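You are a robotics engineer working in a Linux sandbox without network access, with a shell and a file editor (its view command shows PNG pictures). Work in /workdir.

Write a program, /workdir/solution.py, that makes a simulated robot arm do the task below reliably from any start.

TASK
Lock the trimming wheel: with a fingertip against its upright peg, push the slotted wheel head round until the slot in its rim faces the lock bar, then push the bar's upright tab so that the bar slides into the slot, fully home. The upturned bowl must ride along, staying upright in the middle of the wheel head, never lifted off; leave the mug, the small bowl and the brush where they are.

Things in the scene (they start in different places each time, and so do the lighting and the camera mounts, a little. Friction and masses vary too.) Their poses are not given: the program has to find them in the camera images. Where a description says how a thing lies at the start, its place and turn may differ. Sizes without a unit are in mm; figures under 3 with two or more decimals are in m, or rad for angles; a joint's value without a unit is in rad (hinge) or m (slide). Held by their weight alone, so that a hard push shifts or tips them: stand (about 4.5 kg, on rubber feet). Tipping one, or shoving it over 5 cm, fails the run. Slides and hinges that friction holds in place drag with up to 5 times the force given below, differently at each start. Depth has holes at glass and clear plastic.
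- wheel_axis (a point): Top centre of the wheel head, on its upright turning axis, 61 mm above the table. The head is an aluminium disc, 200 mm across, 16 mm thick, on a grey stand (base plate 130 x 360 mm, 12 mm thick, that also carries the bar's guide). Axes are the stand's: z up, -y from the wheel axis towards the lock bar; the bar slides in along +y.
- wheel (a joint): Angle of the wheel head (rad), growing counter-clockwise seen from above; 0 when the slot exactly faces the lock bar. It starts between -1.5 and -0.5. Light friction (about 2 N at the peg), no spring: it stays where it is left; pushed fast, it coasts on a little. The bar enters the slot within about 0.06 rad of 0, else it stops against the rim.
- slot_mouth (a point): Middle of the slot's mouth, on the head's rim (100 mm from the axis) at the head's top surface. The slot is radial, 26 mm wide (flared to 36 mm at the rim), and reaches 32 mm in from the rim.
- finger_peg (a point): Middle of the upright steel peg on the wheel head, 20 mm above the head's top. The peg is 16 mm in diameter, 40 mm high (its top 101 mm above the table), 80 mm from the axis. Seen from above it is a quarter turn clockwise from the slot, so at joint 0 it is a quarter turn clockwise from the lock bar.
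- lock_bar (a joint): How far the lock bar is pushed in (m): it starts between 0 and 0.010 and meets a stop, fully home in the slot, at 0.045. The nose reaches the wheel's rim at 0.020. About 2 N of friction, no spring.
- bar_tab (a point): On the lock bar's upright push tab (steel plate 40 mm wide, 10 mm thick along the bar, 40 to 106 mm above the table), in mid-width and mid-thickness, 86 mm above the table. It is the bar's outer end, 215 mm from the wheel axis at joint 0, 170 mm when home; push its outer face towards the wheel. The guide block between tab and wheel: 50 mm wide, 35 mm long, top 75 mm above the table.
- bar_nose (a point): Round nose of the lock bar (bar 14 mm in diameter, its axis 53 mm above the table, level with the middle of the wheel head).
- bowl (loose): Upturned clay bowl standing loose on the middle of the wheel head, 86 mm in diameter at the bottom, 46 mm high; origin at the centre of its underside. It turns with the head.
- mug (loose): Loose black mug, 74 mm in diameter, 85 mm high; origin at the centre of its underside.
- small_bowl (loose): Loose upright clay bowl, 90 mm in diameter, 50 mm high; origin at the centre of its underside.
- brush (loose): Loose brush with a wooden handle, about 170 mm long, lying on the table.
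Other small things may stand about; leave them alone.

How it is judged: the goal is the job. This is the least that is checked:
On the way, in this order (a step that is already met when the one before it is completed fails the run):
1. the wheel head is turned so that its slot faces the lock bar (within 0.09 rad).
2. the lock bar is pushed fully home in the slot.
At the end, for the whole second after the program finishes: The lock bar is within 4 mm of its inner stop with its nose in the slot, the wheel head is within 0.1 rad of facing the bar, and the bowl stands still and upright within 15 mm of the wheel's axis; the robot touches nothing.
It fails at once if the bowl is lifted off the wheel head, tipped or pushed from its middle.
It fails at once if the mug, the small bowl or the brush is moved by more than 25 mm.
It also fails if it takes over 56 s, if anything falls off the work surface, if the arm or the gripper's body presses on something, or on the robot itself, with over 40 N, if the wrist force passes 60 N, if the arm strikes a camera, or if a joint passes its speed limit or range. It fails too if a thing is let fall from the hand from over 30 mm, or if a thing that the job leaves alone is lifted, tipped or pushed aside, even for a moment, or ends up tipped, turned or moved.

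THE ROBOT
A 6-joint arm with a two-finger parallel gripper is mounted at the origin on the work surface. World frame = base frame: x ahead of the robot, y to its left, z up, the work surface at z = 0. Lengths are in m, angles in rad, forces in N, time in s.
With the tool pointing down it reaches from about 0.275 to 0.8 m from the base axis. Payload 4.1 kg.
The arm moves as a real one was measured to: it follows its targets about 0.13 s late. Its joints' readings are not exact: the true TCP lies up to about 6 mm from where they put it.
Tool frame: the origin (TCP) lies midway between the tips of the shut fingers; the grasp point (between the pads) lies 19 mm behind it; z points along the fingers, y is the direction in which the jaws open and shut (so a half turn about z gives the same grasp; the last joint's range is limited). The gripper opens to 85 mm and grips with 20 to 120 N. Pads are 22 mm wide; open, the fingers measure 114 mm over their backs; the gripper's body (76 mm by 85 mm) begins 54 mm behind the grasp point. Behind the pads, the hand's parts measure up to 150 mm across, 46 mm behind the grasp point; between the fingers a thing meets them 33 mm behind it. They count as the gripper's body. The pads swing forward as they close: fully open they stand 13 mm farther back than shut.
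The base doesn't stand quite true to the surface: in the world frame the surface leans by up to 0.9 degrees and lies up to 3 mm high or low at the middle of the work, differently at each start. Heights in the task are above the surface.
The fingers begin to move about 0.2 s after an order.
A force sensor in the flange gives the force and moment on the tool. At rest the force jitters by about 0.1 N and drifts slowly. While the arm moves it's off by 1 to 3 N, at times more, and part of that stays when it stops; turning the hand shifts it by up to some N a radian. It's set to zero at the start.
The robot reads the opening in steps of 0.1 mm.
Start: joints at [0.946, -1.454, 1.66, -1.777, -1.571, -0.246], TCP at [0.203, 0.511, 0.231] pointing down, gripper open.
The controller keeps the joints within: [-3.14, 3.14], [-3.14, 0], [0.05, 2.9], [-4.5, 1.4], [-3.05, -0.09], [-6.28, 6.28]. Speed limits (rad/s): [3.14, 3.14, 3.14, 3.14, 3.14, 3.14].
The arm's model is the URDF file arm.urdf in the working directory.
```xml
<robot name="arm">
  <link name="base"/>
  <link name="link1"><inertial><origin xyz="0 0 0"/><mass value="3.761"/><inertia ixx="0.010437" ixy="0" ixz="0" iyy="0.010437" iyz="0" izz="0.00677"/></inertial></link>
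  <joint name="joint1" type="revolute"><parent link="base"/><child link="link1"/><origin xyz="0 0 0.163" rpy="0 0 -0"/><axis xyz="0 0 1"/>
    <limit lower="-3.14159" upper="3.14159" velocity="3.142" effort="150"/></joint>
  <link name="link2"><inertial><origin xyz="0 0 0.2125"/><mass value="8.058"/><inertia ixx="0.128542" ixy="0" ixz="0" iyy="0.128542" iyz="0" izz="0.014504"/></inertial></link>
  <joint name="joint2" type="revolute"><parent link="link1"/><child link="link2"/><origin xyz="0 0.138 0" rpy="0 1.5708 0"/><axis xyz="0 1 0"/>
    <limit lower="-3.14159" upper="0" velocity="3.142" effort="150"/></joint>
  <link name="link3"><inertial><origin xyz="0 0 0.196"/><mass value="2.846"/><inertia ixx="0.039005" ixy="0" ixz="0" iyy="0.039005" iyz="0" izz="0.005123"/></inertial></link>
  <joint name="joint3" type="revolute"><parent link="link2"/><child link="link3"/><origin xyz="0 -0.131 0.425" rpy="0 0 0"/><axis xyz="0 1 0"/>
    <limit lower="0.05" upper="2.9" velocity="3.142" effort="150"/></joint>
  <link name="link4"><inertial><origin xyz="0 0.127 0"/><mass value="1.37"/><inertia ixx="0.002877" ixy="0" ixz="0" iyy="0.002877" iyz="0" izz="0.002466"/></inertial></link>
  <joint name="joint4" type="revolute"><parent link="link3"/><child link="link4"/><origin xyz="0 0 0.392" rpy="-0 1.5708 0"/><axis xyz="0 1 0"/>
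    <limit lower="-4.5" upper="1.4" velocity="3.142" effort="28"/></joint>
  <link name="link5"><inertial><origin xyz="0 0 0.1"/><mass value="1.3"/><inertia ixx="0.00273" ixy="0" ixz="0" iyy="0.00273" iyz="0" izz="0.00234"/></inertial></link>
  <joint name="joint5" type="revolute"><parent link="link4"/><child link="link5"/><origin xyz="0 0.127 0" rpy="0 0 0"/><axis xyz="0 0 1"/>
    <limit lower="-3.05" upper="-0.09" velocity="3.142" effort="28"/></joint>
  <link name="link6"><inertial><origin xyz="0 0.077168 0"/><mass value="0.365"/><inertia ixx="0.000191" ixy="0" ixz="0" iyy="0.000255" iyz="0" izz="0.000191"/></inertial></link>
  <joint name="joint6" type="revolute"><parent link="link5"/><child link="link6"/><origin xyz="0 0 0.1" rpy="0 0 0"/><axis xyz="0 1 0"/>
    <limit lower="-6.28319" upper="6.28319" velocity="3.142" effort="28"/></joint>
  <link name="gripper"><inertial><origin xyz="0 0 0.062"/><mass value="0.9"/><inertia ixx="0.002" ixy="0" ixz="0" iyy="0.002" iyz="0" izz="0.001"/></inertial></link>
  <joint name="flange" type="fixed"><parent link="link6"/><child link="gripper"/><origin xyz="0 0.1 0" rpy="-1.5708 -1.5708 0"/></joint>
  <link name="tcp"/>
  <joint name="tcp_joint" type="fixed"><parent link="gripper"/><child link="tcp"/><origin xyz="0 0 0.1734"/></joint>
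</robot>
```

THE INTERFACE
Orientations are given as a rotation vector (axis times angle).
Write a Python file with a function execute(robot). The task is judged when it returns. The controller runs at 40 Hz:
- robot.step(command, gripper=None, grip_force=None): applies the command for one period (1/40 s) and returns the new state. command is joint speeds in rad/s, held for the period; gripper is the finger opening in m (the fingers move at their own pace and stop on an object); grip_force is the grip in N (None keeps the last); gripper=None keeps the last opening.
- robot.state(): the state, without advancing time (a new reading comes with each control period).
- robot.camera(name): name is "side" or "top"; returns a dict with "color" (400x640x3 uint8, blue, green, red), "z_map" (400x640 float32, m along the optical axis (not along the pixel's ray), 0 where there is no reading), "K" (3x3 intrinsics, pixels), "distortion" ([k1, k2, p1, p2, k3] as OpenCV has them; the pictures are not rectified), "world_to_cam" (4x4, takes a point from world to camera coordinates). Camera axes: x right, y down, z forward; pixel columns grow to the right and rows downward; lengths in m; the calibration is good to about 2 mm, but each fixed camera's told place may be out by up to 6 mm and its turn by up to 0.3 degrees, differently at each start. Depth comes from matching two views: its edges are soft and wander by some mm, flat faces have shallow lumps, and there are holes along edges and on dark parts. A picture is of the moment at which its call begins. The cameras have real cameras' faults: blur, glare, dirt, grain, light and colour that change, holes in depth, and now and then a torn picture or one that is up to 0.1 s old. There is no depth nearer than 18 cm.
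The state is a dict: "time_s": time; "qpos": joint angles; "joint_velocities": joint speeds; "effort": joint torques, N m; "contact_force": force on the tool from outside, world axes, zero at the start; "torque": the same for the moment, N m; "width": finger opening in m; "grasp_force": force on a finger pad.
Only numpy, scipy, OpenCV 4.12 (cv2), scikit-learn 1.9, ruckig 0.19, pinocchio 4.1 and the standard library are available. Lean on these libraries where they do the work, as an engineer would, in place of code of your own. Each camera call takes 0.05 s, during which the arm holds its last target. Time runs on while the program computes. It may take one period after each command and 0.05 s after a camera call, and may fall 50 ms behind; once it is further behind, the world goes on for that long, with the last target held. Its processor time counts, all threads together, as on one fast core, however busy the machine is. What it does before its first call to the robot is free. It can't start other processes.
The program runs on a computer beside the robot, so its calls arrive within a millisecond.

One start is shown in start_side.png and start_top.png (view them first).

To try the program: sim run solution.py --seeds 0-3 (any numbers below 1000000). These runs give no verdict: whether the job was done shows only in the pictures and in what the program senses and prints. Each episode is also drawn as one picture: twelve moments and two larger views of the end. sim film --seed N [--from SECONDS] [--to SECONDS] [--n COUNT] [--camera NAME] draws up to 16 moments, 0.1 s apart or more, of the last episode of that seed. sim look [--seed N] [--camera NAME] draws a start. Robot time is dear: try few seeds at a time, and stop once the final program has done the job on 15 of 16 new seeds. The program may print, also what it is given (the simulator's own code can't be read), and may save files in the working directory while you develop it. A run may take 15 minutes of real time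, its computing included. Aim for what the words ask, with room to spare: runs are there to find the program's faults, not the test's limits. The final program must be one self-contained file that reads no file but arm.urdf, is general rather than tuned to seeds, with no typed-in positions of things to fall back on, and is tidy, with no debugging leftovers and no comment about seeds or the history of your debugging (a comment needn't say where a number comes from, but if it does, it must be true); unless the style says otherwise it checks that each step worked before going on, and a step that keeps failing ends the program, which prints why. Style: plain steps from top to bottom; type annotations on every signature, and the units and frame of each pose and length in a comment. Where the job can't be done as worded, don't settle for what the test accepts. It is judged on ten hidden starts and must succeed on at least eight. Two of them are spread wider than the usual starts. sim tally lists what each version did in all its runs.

View /workdir/start_side.png

View /workdir/start_top.png

```bash
cd /workdir; ls -la; sim --help; cat arm.urdf | head -5; nproc; python -V
```

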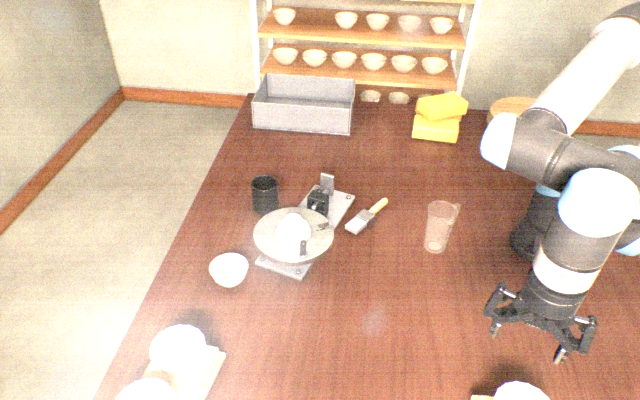

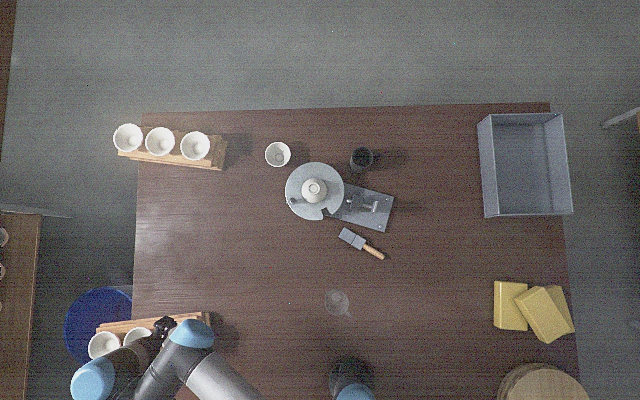

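```text
total 1000
drwxr-xr-x  3 agent agent   4096 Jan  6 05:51 .
drwxr-xr-x 23 root  root    4096 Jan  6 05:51 ..
-rw-r--r--  1 agent agent   2853 Jan  1  1970 arm.urdf
drwxr-xr-x  2 agent agent   4096 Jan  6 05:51 pics
-rw-r--r--  1 agent agent 441179 Jan  1  1970 start_side.png
-rw-r--r--  1 agent agent 563262 Jan  1  1970 start_top.png
usage: sim [-h] {run,look,film,tally} ...

positional arguments:
  {run,look,film,tally}

options:
  -h, --help            show this help message and exit
<robot name="arm">
  <link name="base"/>
  <link name="link1"><inertial><origin xyz="0 0 0"/><mass value="3.761"/><inertia ixx="0.010437" ixy="0" ixz="0" iyy="0.010437" iyz="0" izz="0.00677"/></inertial></link>
  <joint name="joint1" type="revolute"><parent link="base"/><child link="link1"/><origin xyz="0 0 0.163" rpy="0 0 -0"/><axis xyz="0 0 1"/>
    <limit lower="-3.14159" upper="3.14159" velocity="3.142" effort="150"/></joint>
4
Python 3.13.15
```

```bash
cd /workdir; sim run --help; sim look --help; sim film --help; mkdir -p dev; cat > dev/cap.py <<'E'
import numpy as np, pickle, os, time
def execute(robot):
    d={'side':[], 'top':[]}
    for i in range(6):
        for n in d: d[n].append(robot.camera(n))
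    d['state']=robot.state()
    k=0
    tag='%.4f_%.4f'%tuple(d['top'][0]['world_to_cam'][:2,3])
    pickle.dump(d,open(f'/workdir/dev/cap_{tag}.pkl','wb'))
    print(tag)
    for n in ('side','top'):
        c=d[n][0]; print(n,c['K'],c['distortion'],np.linalg.inv(c['world_to_cam']))
    print(d['state'])
E
sim run dev/cap.py --seeds 0-7; ls dev pics
```

```text
usage: sim run [-h] [--seeds SEEDS] [--film] program

positional arguments:
  program

options:
  -h, --help     show this help message and exit
  --seeds SEEDS
  --film
usage: sim look [-h] [--seed SEED] [--camera CAMERA]

options:
  -h, --help       show this help message and exit
  --seed SEED
  --camera CAMERA
usage: sim film [-h] [--seed SEED] [--from START] [--to STOP] [--n N]
                [--camera CAMERA]

options:
  -h, --help       show this help message and exit
  --seed SEED
  --from START
  --to STOP
  --n N
  --camera CAMERA
seed 0: ran (1.9 s)
  peaks (forces smoothed over 0.04 s; joint_speed as a share of its limit): {'wrist_N': 0.02, 'joint_speed': 0.0}
  printed:
    0.0795_0.6005
    side [[493.22222222   0.         314.94444444]
     [  0.         493.22222222 219.16666667]
     [  0.           0.           1.        ]] [0.0107 0.     0.     0.     0.    ] [[-0.99090272 -0.0967686   0.09352885  0.48245303]
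     [-0.13368606  0.62779199 -0.76681501  1.00996869]
     [ 0.01548695 -0.77234258 -0.6350174   0.85196484]
     [ 0.          0.          0.          1.        ]]
    top [[345.50555556   0.         319.5       ]
     [  0.         345.50555556 199.5       ]
     [  0.           0.           1.        ]] [-0.  0.  0.  0.  0.] [[-0.0073338  -0.99228363  0.12377163  0.45431638]
     [-0.9999528   0.00806608  0.00541628  0.06843439]
     [-0.00637284 -0.12372607 -0.99229595  1.21421142]
     [ 0.          0.          0.          1.        ]]
    {'time_s': 0.6, 'qpos': array([ 0.9459  , -1.4535  ,  1.659996, -1.777308, -1.5708  , -0.246096]), 'joint_velocities': array([-0.00198134,  0.00194463,  0.00149436, -0.00101929, -0.000857  ,
           -0.00058454]), 'effort': array([-3.74264421e-02, -2.83887659e+01, -2.25827571e+01, -2.49874439e+00,
           -8.22969450e-03, -1.37645621e-02]), 'contact_force': array([-0.01994984, -0.21316269,  0.07347448]), 'torque': array([ 0.00133356, -0.00023622, -0.0082371 ]), 'grasp_force': 0.0, 'width': 0.085408}
seed 1: ran (1.9 s)
  peaks (forces smoothed over 0.04 s; joint_speed as a share of its limit): {'wrist_N': 0.04, 'joint_speed': 0.0}
  printed:
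    0.1021_0.5957
    side [[493.22222222   0.         314.94444444]
     [  0.         493.22222222 219.16666667]
     [  0.           0.           1.        ]] [0.0107 0.     0.     0.     0.    ] [[-0.99467234 -0.06208736  0.08229275  0.49243621]
     [-0.10300043  0.63128454 -0.76868117  1.03208218]
     [-0.00422476 -0.77306209 -0.63431629  0.8562852 ]
     [ 0.          0.          0.          1.        ]]
    top [[345.50555556   0.         319.5       ]
     [  0.         345.50555556 199.5       ]
     [  0.           0.           1.        ]] [-0.  0.  0.  0.  0.] [[-2.00570426e-02 -9.92474066e-01  1.20801258e-01  4.51822945e-01]
     [-9.99796153e-01  2.01900245e-02 -1.23163700e-04  9.01590894e-02]
     [-2.31674359e-03 -1.20779104e-01 -9.92676705e-01  1.23432697e+00]
     [ 0.00000000e+00  0.00000000e+00  0.00000000e+00  1.00000000e+00]]
    {'time_s': 0.6, 'qpos': array([ 0.9459  , -1.4535  ,  1.659996, -1.777308, -1.5708  , -0.246096]), 'joint_velocities': array([-0.00021253,  0.0001984 ,  0.00076647,  0.00061956,  0.00084689,
           -0.0001715 ]), 'effort': array([-4.10965539e-01, -2.78269662e+01, -2.26902829e+01, -2.52835640e+00,
           -1.09075186e-02,  1.70574979e-03]), 'contact_force': array([-0.01681097, -0.16049326,  0.12348682]), 'torque': array([-0.00659226, -0.00811188, -0.00605972]), 'grasp_force': 0.0, 'width': 0.085408}
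seed 2: ran (1.9 s)
  peaks (forces smoothed over 0.04 s; joint_speed as a share of its limit): {'wrist_N': 0.02, 'joint_speed': 0.0}
  printed:
    0.0665_0.6044
    side [[493.22222222   0.         314.94444444]
     [  0.         493.22222222 219.16666667]
     [  0.           0.           1.        ]] [0.0107 0.     0.     0.     0.    ] [[-0.99016369 -0.08892717  0.10801773  0.47575128]
     [-0.13990512  0.63789206 -0.75731122  1.02613048]
     [-0.00155811 -0.7649743  -0.64405892  0.88663615]
     [ 0.          0.          0.          1.        ]]
    top [[345.50555556   0.         319.5       ]
     [  0.         345.50555556 199.5       ]
     [  0.           0.           1.        ]] [-0.  0.  0.  0.  0.] [[ 0.01445989 -0.99124689  0.13122699  0.44465965]
     [-0.99976175 -0.01647905 -0.01431384  0.0932208 ]
     [ 0.01635104 -0.13098875 -0.99124901  1.23714387]
     [ 0.          0.          0.          1.        ]]
    {'time_s': 0.6, 'qpos': array([ 0.9459  , -1.4535  ,  1.659996, -1.777308, -1.5708  , -0.246096]), 'joint_velocities': array([ 0.00057968,  0.00160794, -0.00274155, -0.00066778, -0.00190995,
           -0.00167597]), 'effort': array([ 3.84625927e-02, -2.85140699e+01, -2.25936724e+01, -2.47682402e+00,
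           -6.54805852e-03, -1.89696410e-03]), 'contact_force': array([ 0.10576672, -0.11676123, -0.309156  ]), 'torque': array([ 0.00343174, -0.00229145,  0.00751781]), 'grasp_force': 0.0, 'width': 0.085408}
seed 3: ran (1.9 s)
  peaks (forces smoothed over 0.04 s; joint_speed as a share of its limit): {'wrist_N': 0.02, 'joint_speed': 0.0}
  printed:
    0.0881_0.5815
    side [[493.22222222   0.         314.94444444]
     [  0.         493.22222222 219.16666667]
     [  0.           0.           1.        ]] [0.0107 0.     0.     0.     0.    ] [[-0.99170836 -0.07213575  0.10635299  0.44924141]
     [-0.12828716  0.60430525 -0.78635715  1.03726829]
     [-0.0075452  -0.79348069 -0.60854866  0.84201202]
     [ 0.          0.          0.          1.        ]]
    top [[345.50555556   0.         319.5       ]
     [  0.         345.50555556 199.5       ]
     [  0.           0.           1.        ]] [-0.  0.  0.  0.  0.] [[ 0.02346709 -0.99329434  0.11320625  0.44254366]
     [-0.99965509 -0.02197914  0.01437407  0.08396196]
     [-0.01178951 -0.11350452 -0.99346753  1.23450199]
     [ 0.          0.          0.          1.        ]]
    {'time_s': 0.6, 'qpos': array([ 0.9459  , -1.4535  ,  1.659996, -1.777296, -1.5708  , -0.246096]), 'joint_velocities': array([ 0.00045914, -0.00108072, -0.00091441, -0.00027149, -0.00137708,
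           -0.00098979]), 'effort': array([ 4.53381500e-01, -2.86078139e+01, -2.25589800e+01, -2.48677579e+00,
            1.05446253e-02,  5.14911359e-03]), 'contact_force': array([-0.08740609,  0.18354157, -0.11580082]), 'torque': array([0.00189009, 0.00068059, 0.01135181]), 'grasp_force': 0.0, 'width': 0.085408}
seed 4: ran (1.9 s)
  peaks (forces smoothed over 0.04 s; joint_speed as a share of its limit): {'wrist_N': 0.02, 'joint_speed': 0.0}
  printed:
    0.0884_0.6031
    side [[493.22222222   0.         314.94444444]
     [  0.         493.22222222 219.16666667]
     [  0.           0.           1.        ]] [0.0107 0.     0.     0.     0.    ] [[-0.99621899 -0.0660562   0.05642971  0.50512054]
     [-0.08563708  0.63726784 -0.76586943  1.00654285]
     [ 0.01462958 -0.76780614 -0.64051518  0.87180116]
     [ 0.          0.          0.          1.        ]]
    top [[345.50555556   0.         319.5       ]
     [  0.         345.50555556 199.5       ]
     [  0.           0.           1.        ]] [-0.  0.  0.  0.  0.] [[ 0.01183034 -0.9918512   0.12685125  0.44846955]
     [-0.99986219 -0.01025633  0.01305432  0.07931952]
     [-0.01164692 -0.1269882  -0.99183585  1.24034993]
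     [ 0.          0.          0.          1.        ]]
    {'time_s': 0.6, 'qpos': array([ 0.9459  , -1.4535  ,  1.659996, -1.777296, -1.5708  , -0.246096]), 'joint_velocities': array([ 0.00018765,  0.00037447,  0.00086891,  0.00090773,  0.00225603,
           -0.00148404]), 'effort': array([-2.88311559e-01, -2.78426898e+01, -2.26889889e+01, -2.52344834e+00,
           -2.90072404e-03, -1.17915329e-02]), 'contact_force': array([ 0.01858068, -0.1337906 , -0.21074963]), 'torque': array([ 0.00376455, -0.0118411 , -0.00672138]), 'grasp_force': 0.0, 'width': 0.085408}
seed 5: ran (1.9 s)
  peaks (forces smoothed over 0.04 s; joint_speed as a share of its limit): {'wrist_N': 0.02, 'joint_speed': 0.0}
  printed:
    0.0873_0.5881
    side [[493.22222222   0.         314.94444444]
     [  0.         493.22222222 219.16666667]
     [  0.           0.           1.        ]] [0.0107 0.     0.     0.     0.    ] [[-0.99347854 -0.0534044   0.10073908  0.46506944]
     [-0.11176073  0.63109252 -0.76761434  1.01689451]
     [-0.0225817  -0.77386705 -0.63294539  0.87262133]
     [ 0.          0.          0.          1.        ]]
    top [[345.50555556   0.         319.5       ]
     [  0.         345.50555556 199.5       ]
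     [  0.           0.           1.        ]] [-0.  0.  0.  0.  0.] [[-0.01613815 -0.99274234  0.11917299  0.44678842]
     [-0.99986096  0.01552251 -0.00609235  0.08521989]
     [ 0.00419827 -0.11925474 -0.99285481  1.22298443]
     [ 0.          0.          0.          1.        ]]
    {'time_s': 0.6, 'qpos': array([ 0.9459  , -1.4535  ,  1.659996, -1.777308, -1.5708  , -0.246096]), 'joint_velocities': array([ 5.66283100e-04, -5.31672537e-05, -1.95493215e-03, -9.19008879e-04,
            5.55522408e-04, -2.07485252e-04]), 'effort': array([-4.88538112e-02, -2.85195961e+01, -2.25785600e+01, -2.48698644e+00,
            5.23661700e-03, -1.72232811e-02]), 'contact_force': array([ 0.00594087, -0.06348238, -0.0951807 ]), 'torque': array([ 0.0062289 , -0.01131091, -0.00096099]), 'grasp_force': 0.0, 'width': 0.085408}
seed 6: ran (1.9 s)
  peaks (forces smoothed over 0.04 s; joint_speed as a share of its limit): {'wrist_N': 0.02, 'joint_speed': 0.0}
  printed:
    0.0653_0.6050
    side [[493.22222222   0.         314.94444444]
     [  0.         493.22222222 219.16666667]
     [  0.           0.           1.        ]] [0.0107 0.     0.     0.     0.    ] [[-0.9927653  -0.09499747  0.07343391  0.49156067]
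     [-0.11656835  0.61589564 -0.7791562   1.01537228]
     [ 0.02879024 -0.7820793  -0.62251352  0.86069519]
     [ 0.          0.          0.          1.        ]]
    top [[345.50555556   0.         319.5       ]
     [  0.         345.50555556 199.5       ]
     [  0.           0.           1.        ]] [-0.  0.  0.  0.  0.] [[ 1.27077268e-02 -9.95174025e-01  9.72994047e-02  4.86744618e-01]
     [-9.99919225e-01 -1.26705298e-02  1.00019352e-03  7.17857388e-02]
     [ 2.37468394e-04 -9.73042556e-02 -9.95254654e-01  1.22965867e+00]
     [ 0.00000000e+00  0.00000000e+00  0.00000000e+00  1.00000000e+00]]
    {'time_s': 0.6, 'qpos': array([ 0.9459  , -1.4535  ,  1.659996, -1.777296, -1.5708  , -0.246096]), 'joint_velocities': array([-7.18005689e-05,  4.23074355e-04, -1.34294169e-03,  2.10665108e-03,
           -4.35974172e-04, -1.05647087e-03]), 'effort': array([-3.72299348e-01, -2.79782089e+01, -2.26624167e+01, -2.50203735e+00,
            3.35403269e-03,  4.93396322e-03]), 'contact_force': array([0.06905779, 0.17797819, 0.11717176]), 'torque': array([-0.00267957, -0.0024207 ,  0.00410098]), 'grasp_force': 0.0, 'width': 0.085408}
seed 7: ran (1.9 s)
  peaks (forces smoothed over 0.04 s; joint_speed as a share of its limit): {'wrist_N': 0.02, 'joint_speed': 0.0}
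  printed:
    0.0824_0.5972
    side [[493.22222222   0.         314.94444444]
     [  0.         493.22222222 219.16666667]
     [  0.           0.           1.        ]] [0.0107 0.     0.     0.     0.    ] [[-0.99378394 -0.04803774  0.10042837  0.45769792]
     [-0.10714458  0.6576349  -0.74567846  1.00221681]
     [-0.0302245  -0.75180364 -0.65869399  0.873687  ]
     [ 0.          0.          0.          1.        ]]
    top [[345.50555556   0.         319.5       ]
     [  0.         345.50555556 199.5       ]
     [  0.           0.           1.        ]] [-0.  0.  0.  0.  0.] [[ 0.02981418 -0.98921738  0.14338789  0.42474139]
     [-0.99924763 -0.02593684  0.02883489  0.06489576]
     [-0.02480494 -0.14413969 -0.98924641  1.21680614]
     [ 0.          0.          0.          1.        ]]
    {'time_s': 0.6, 'qpos': array([ 0.9459  , -1.4535  ,  1.660008, -1.777296, -1.5708  , -0.246096]), 'joint_velocities': array([ 0.00080881,  0.00051876, -0.00014314,  0.00031102,  0.0004327 ,
            0.00110112]), 'effort': array([ 1.75339329e-01, -2.86861437e+01, -2.25354591e+01, -2.47739880e+00,
           -1.24666111e-02, -1.35218961e-02]), 'contact_force': array([-0.18212673,  0.06127228, -0.11232162]), 'torque': array([0.00112131, 0.0030791 , 0.00754779]), 'grasp_force': 0.0, 'width': 0.085408}
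8 run
dev:
cap.py
cap_0.0653_0.6050.pkl
cap_0.0665_0.6044.pkl
cap_0.0795_0.6005.pkl
cap_0.0824_0.5972.pkl
cap_0.0873_0.5881.pkl
cap_0.0881_0.5815.pkl
cap_0.0884_0.6031.pkl
cap_0.1021_0.5957.pkl

pics:
```

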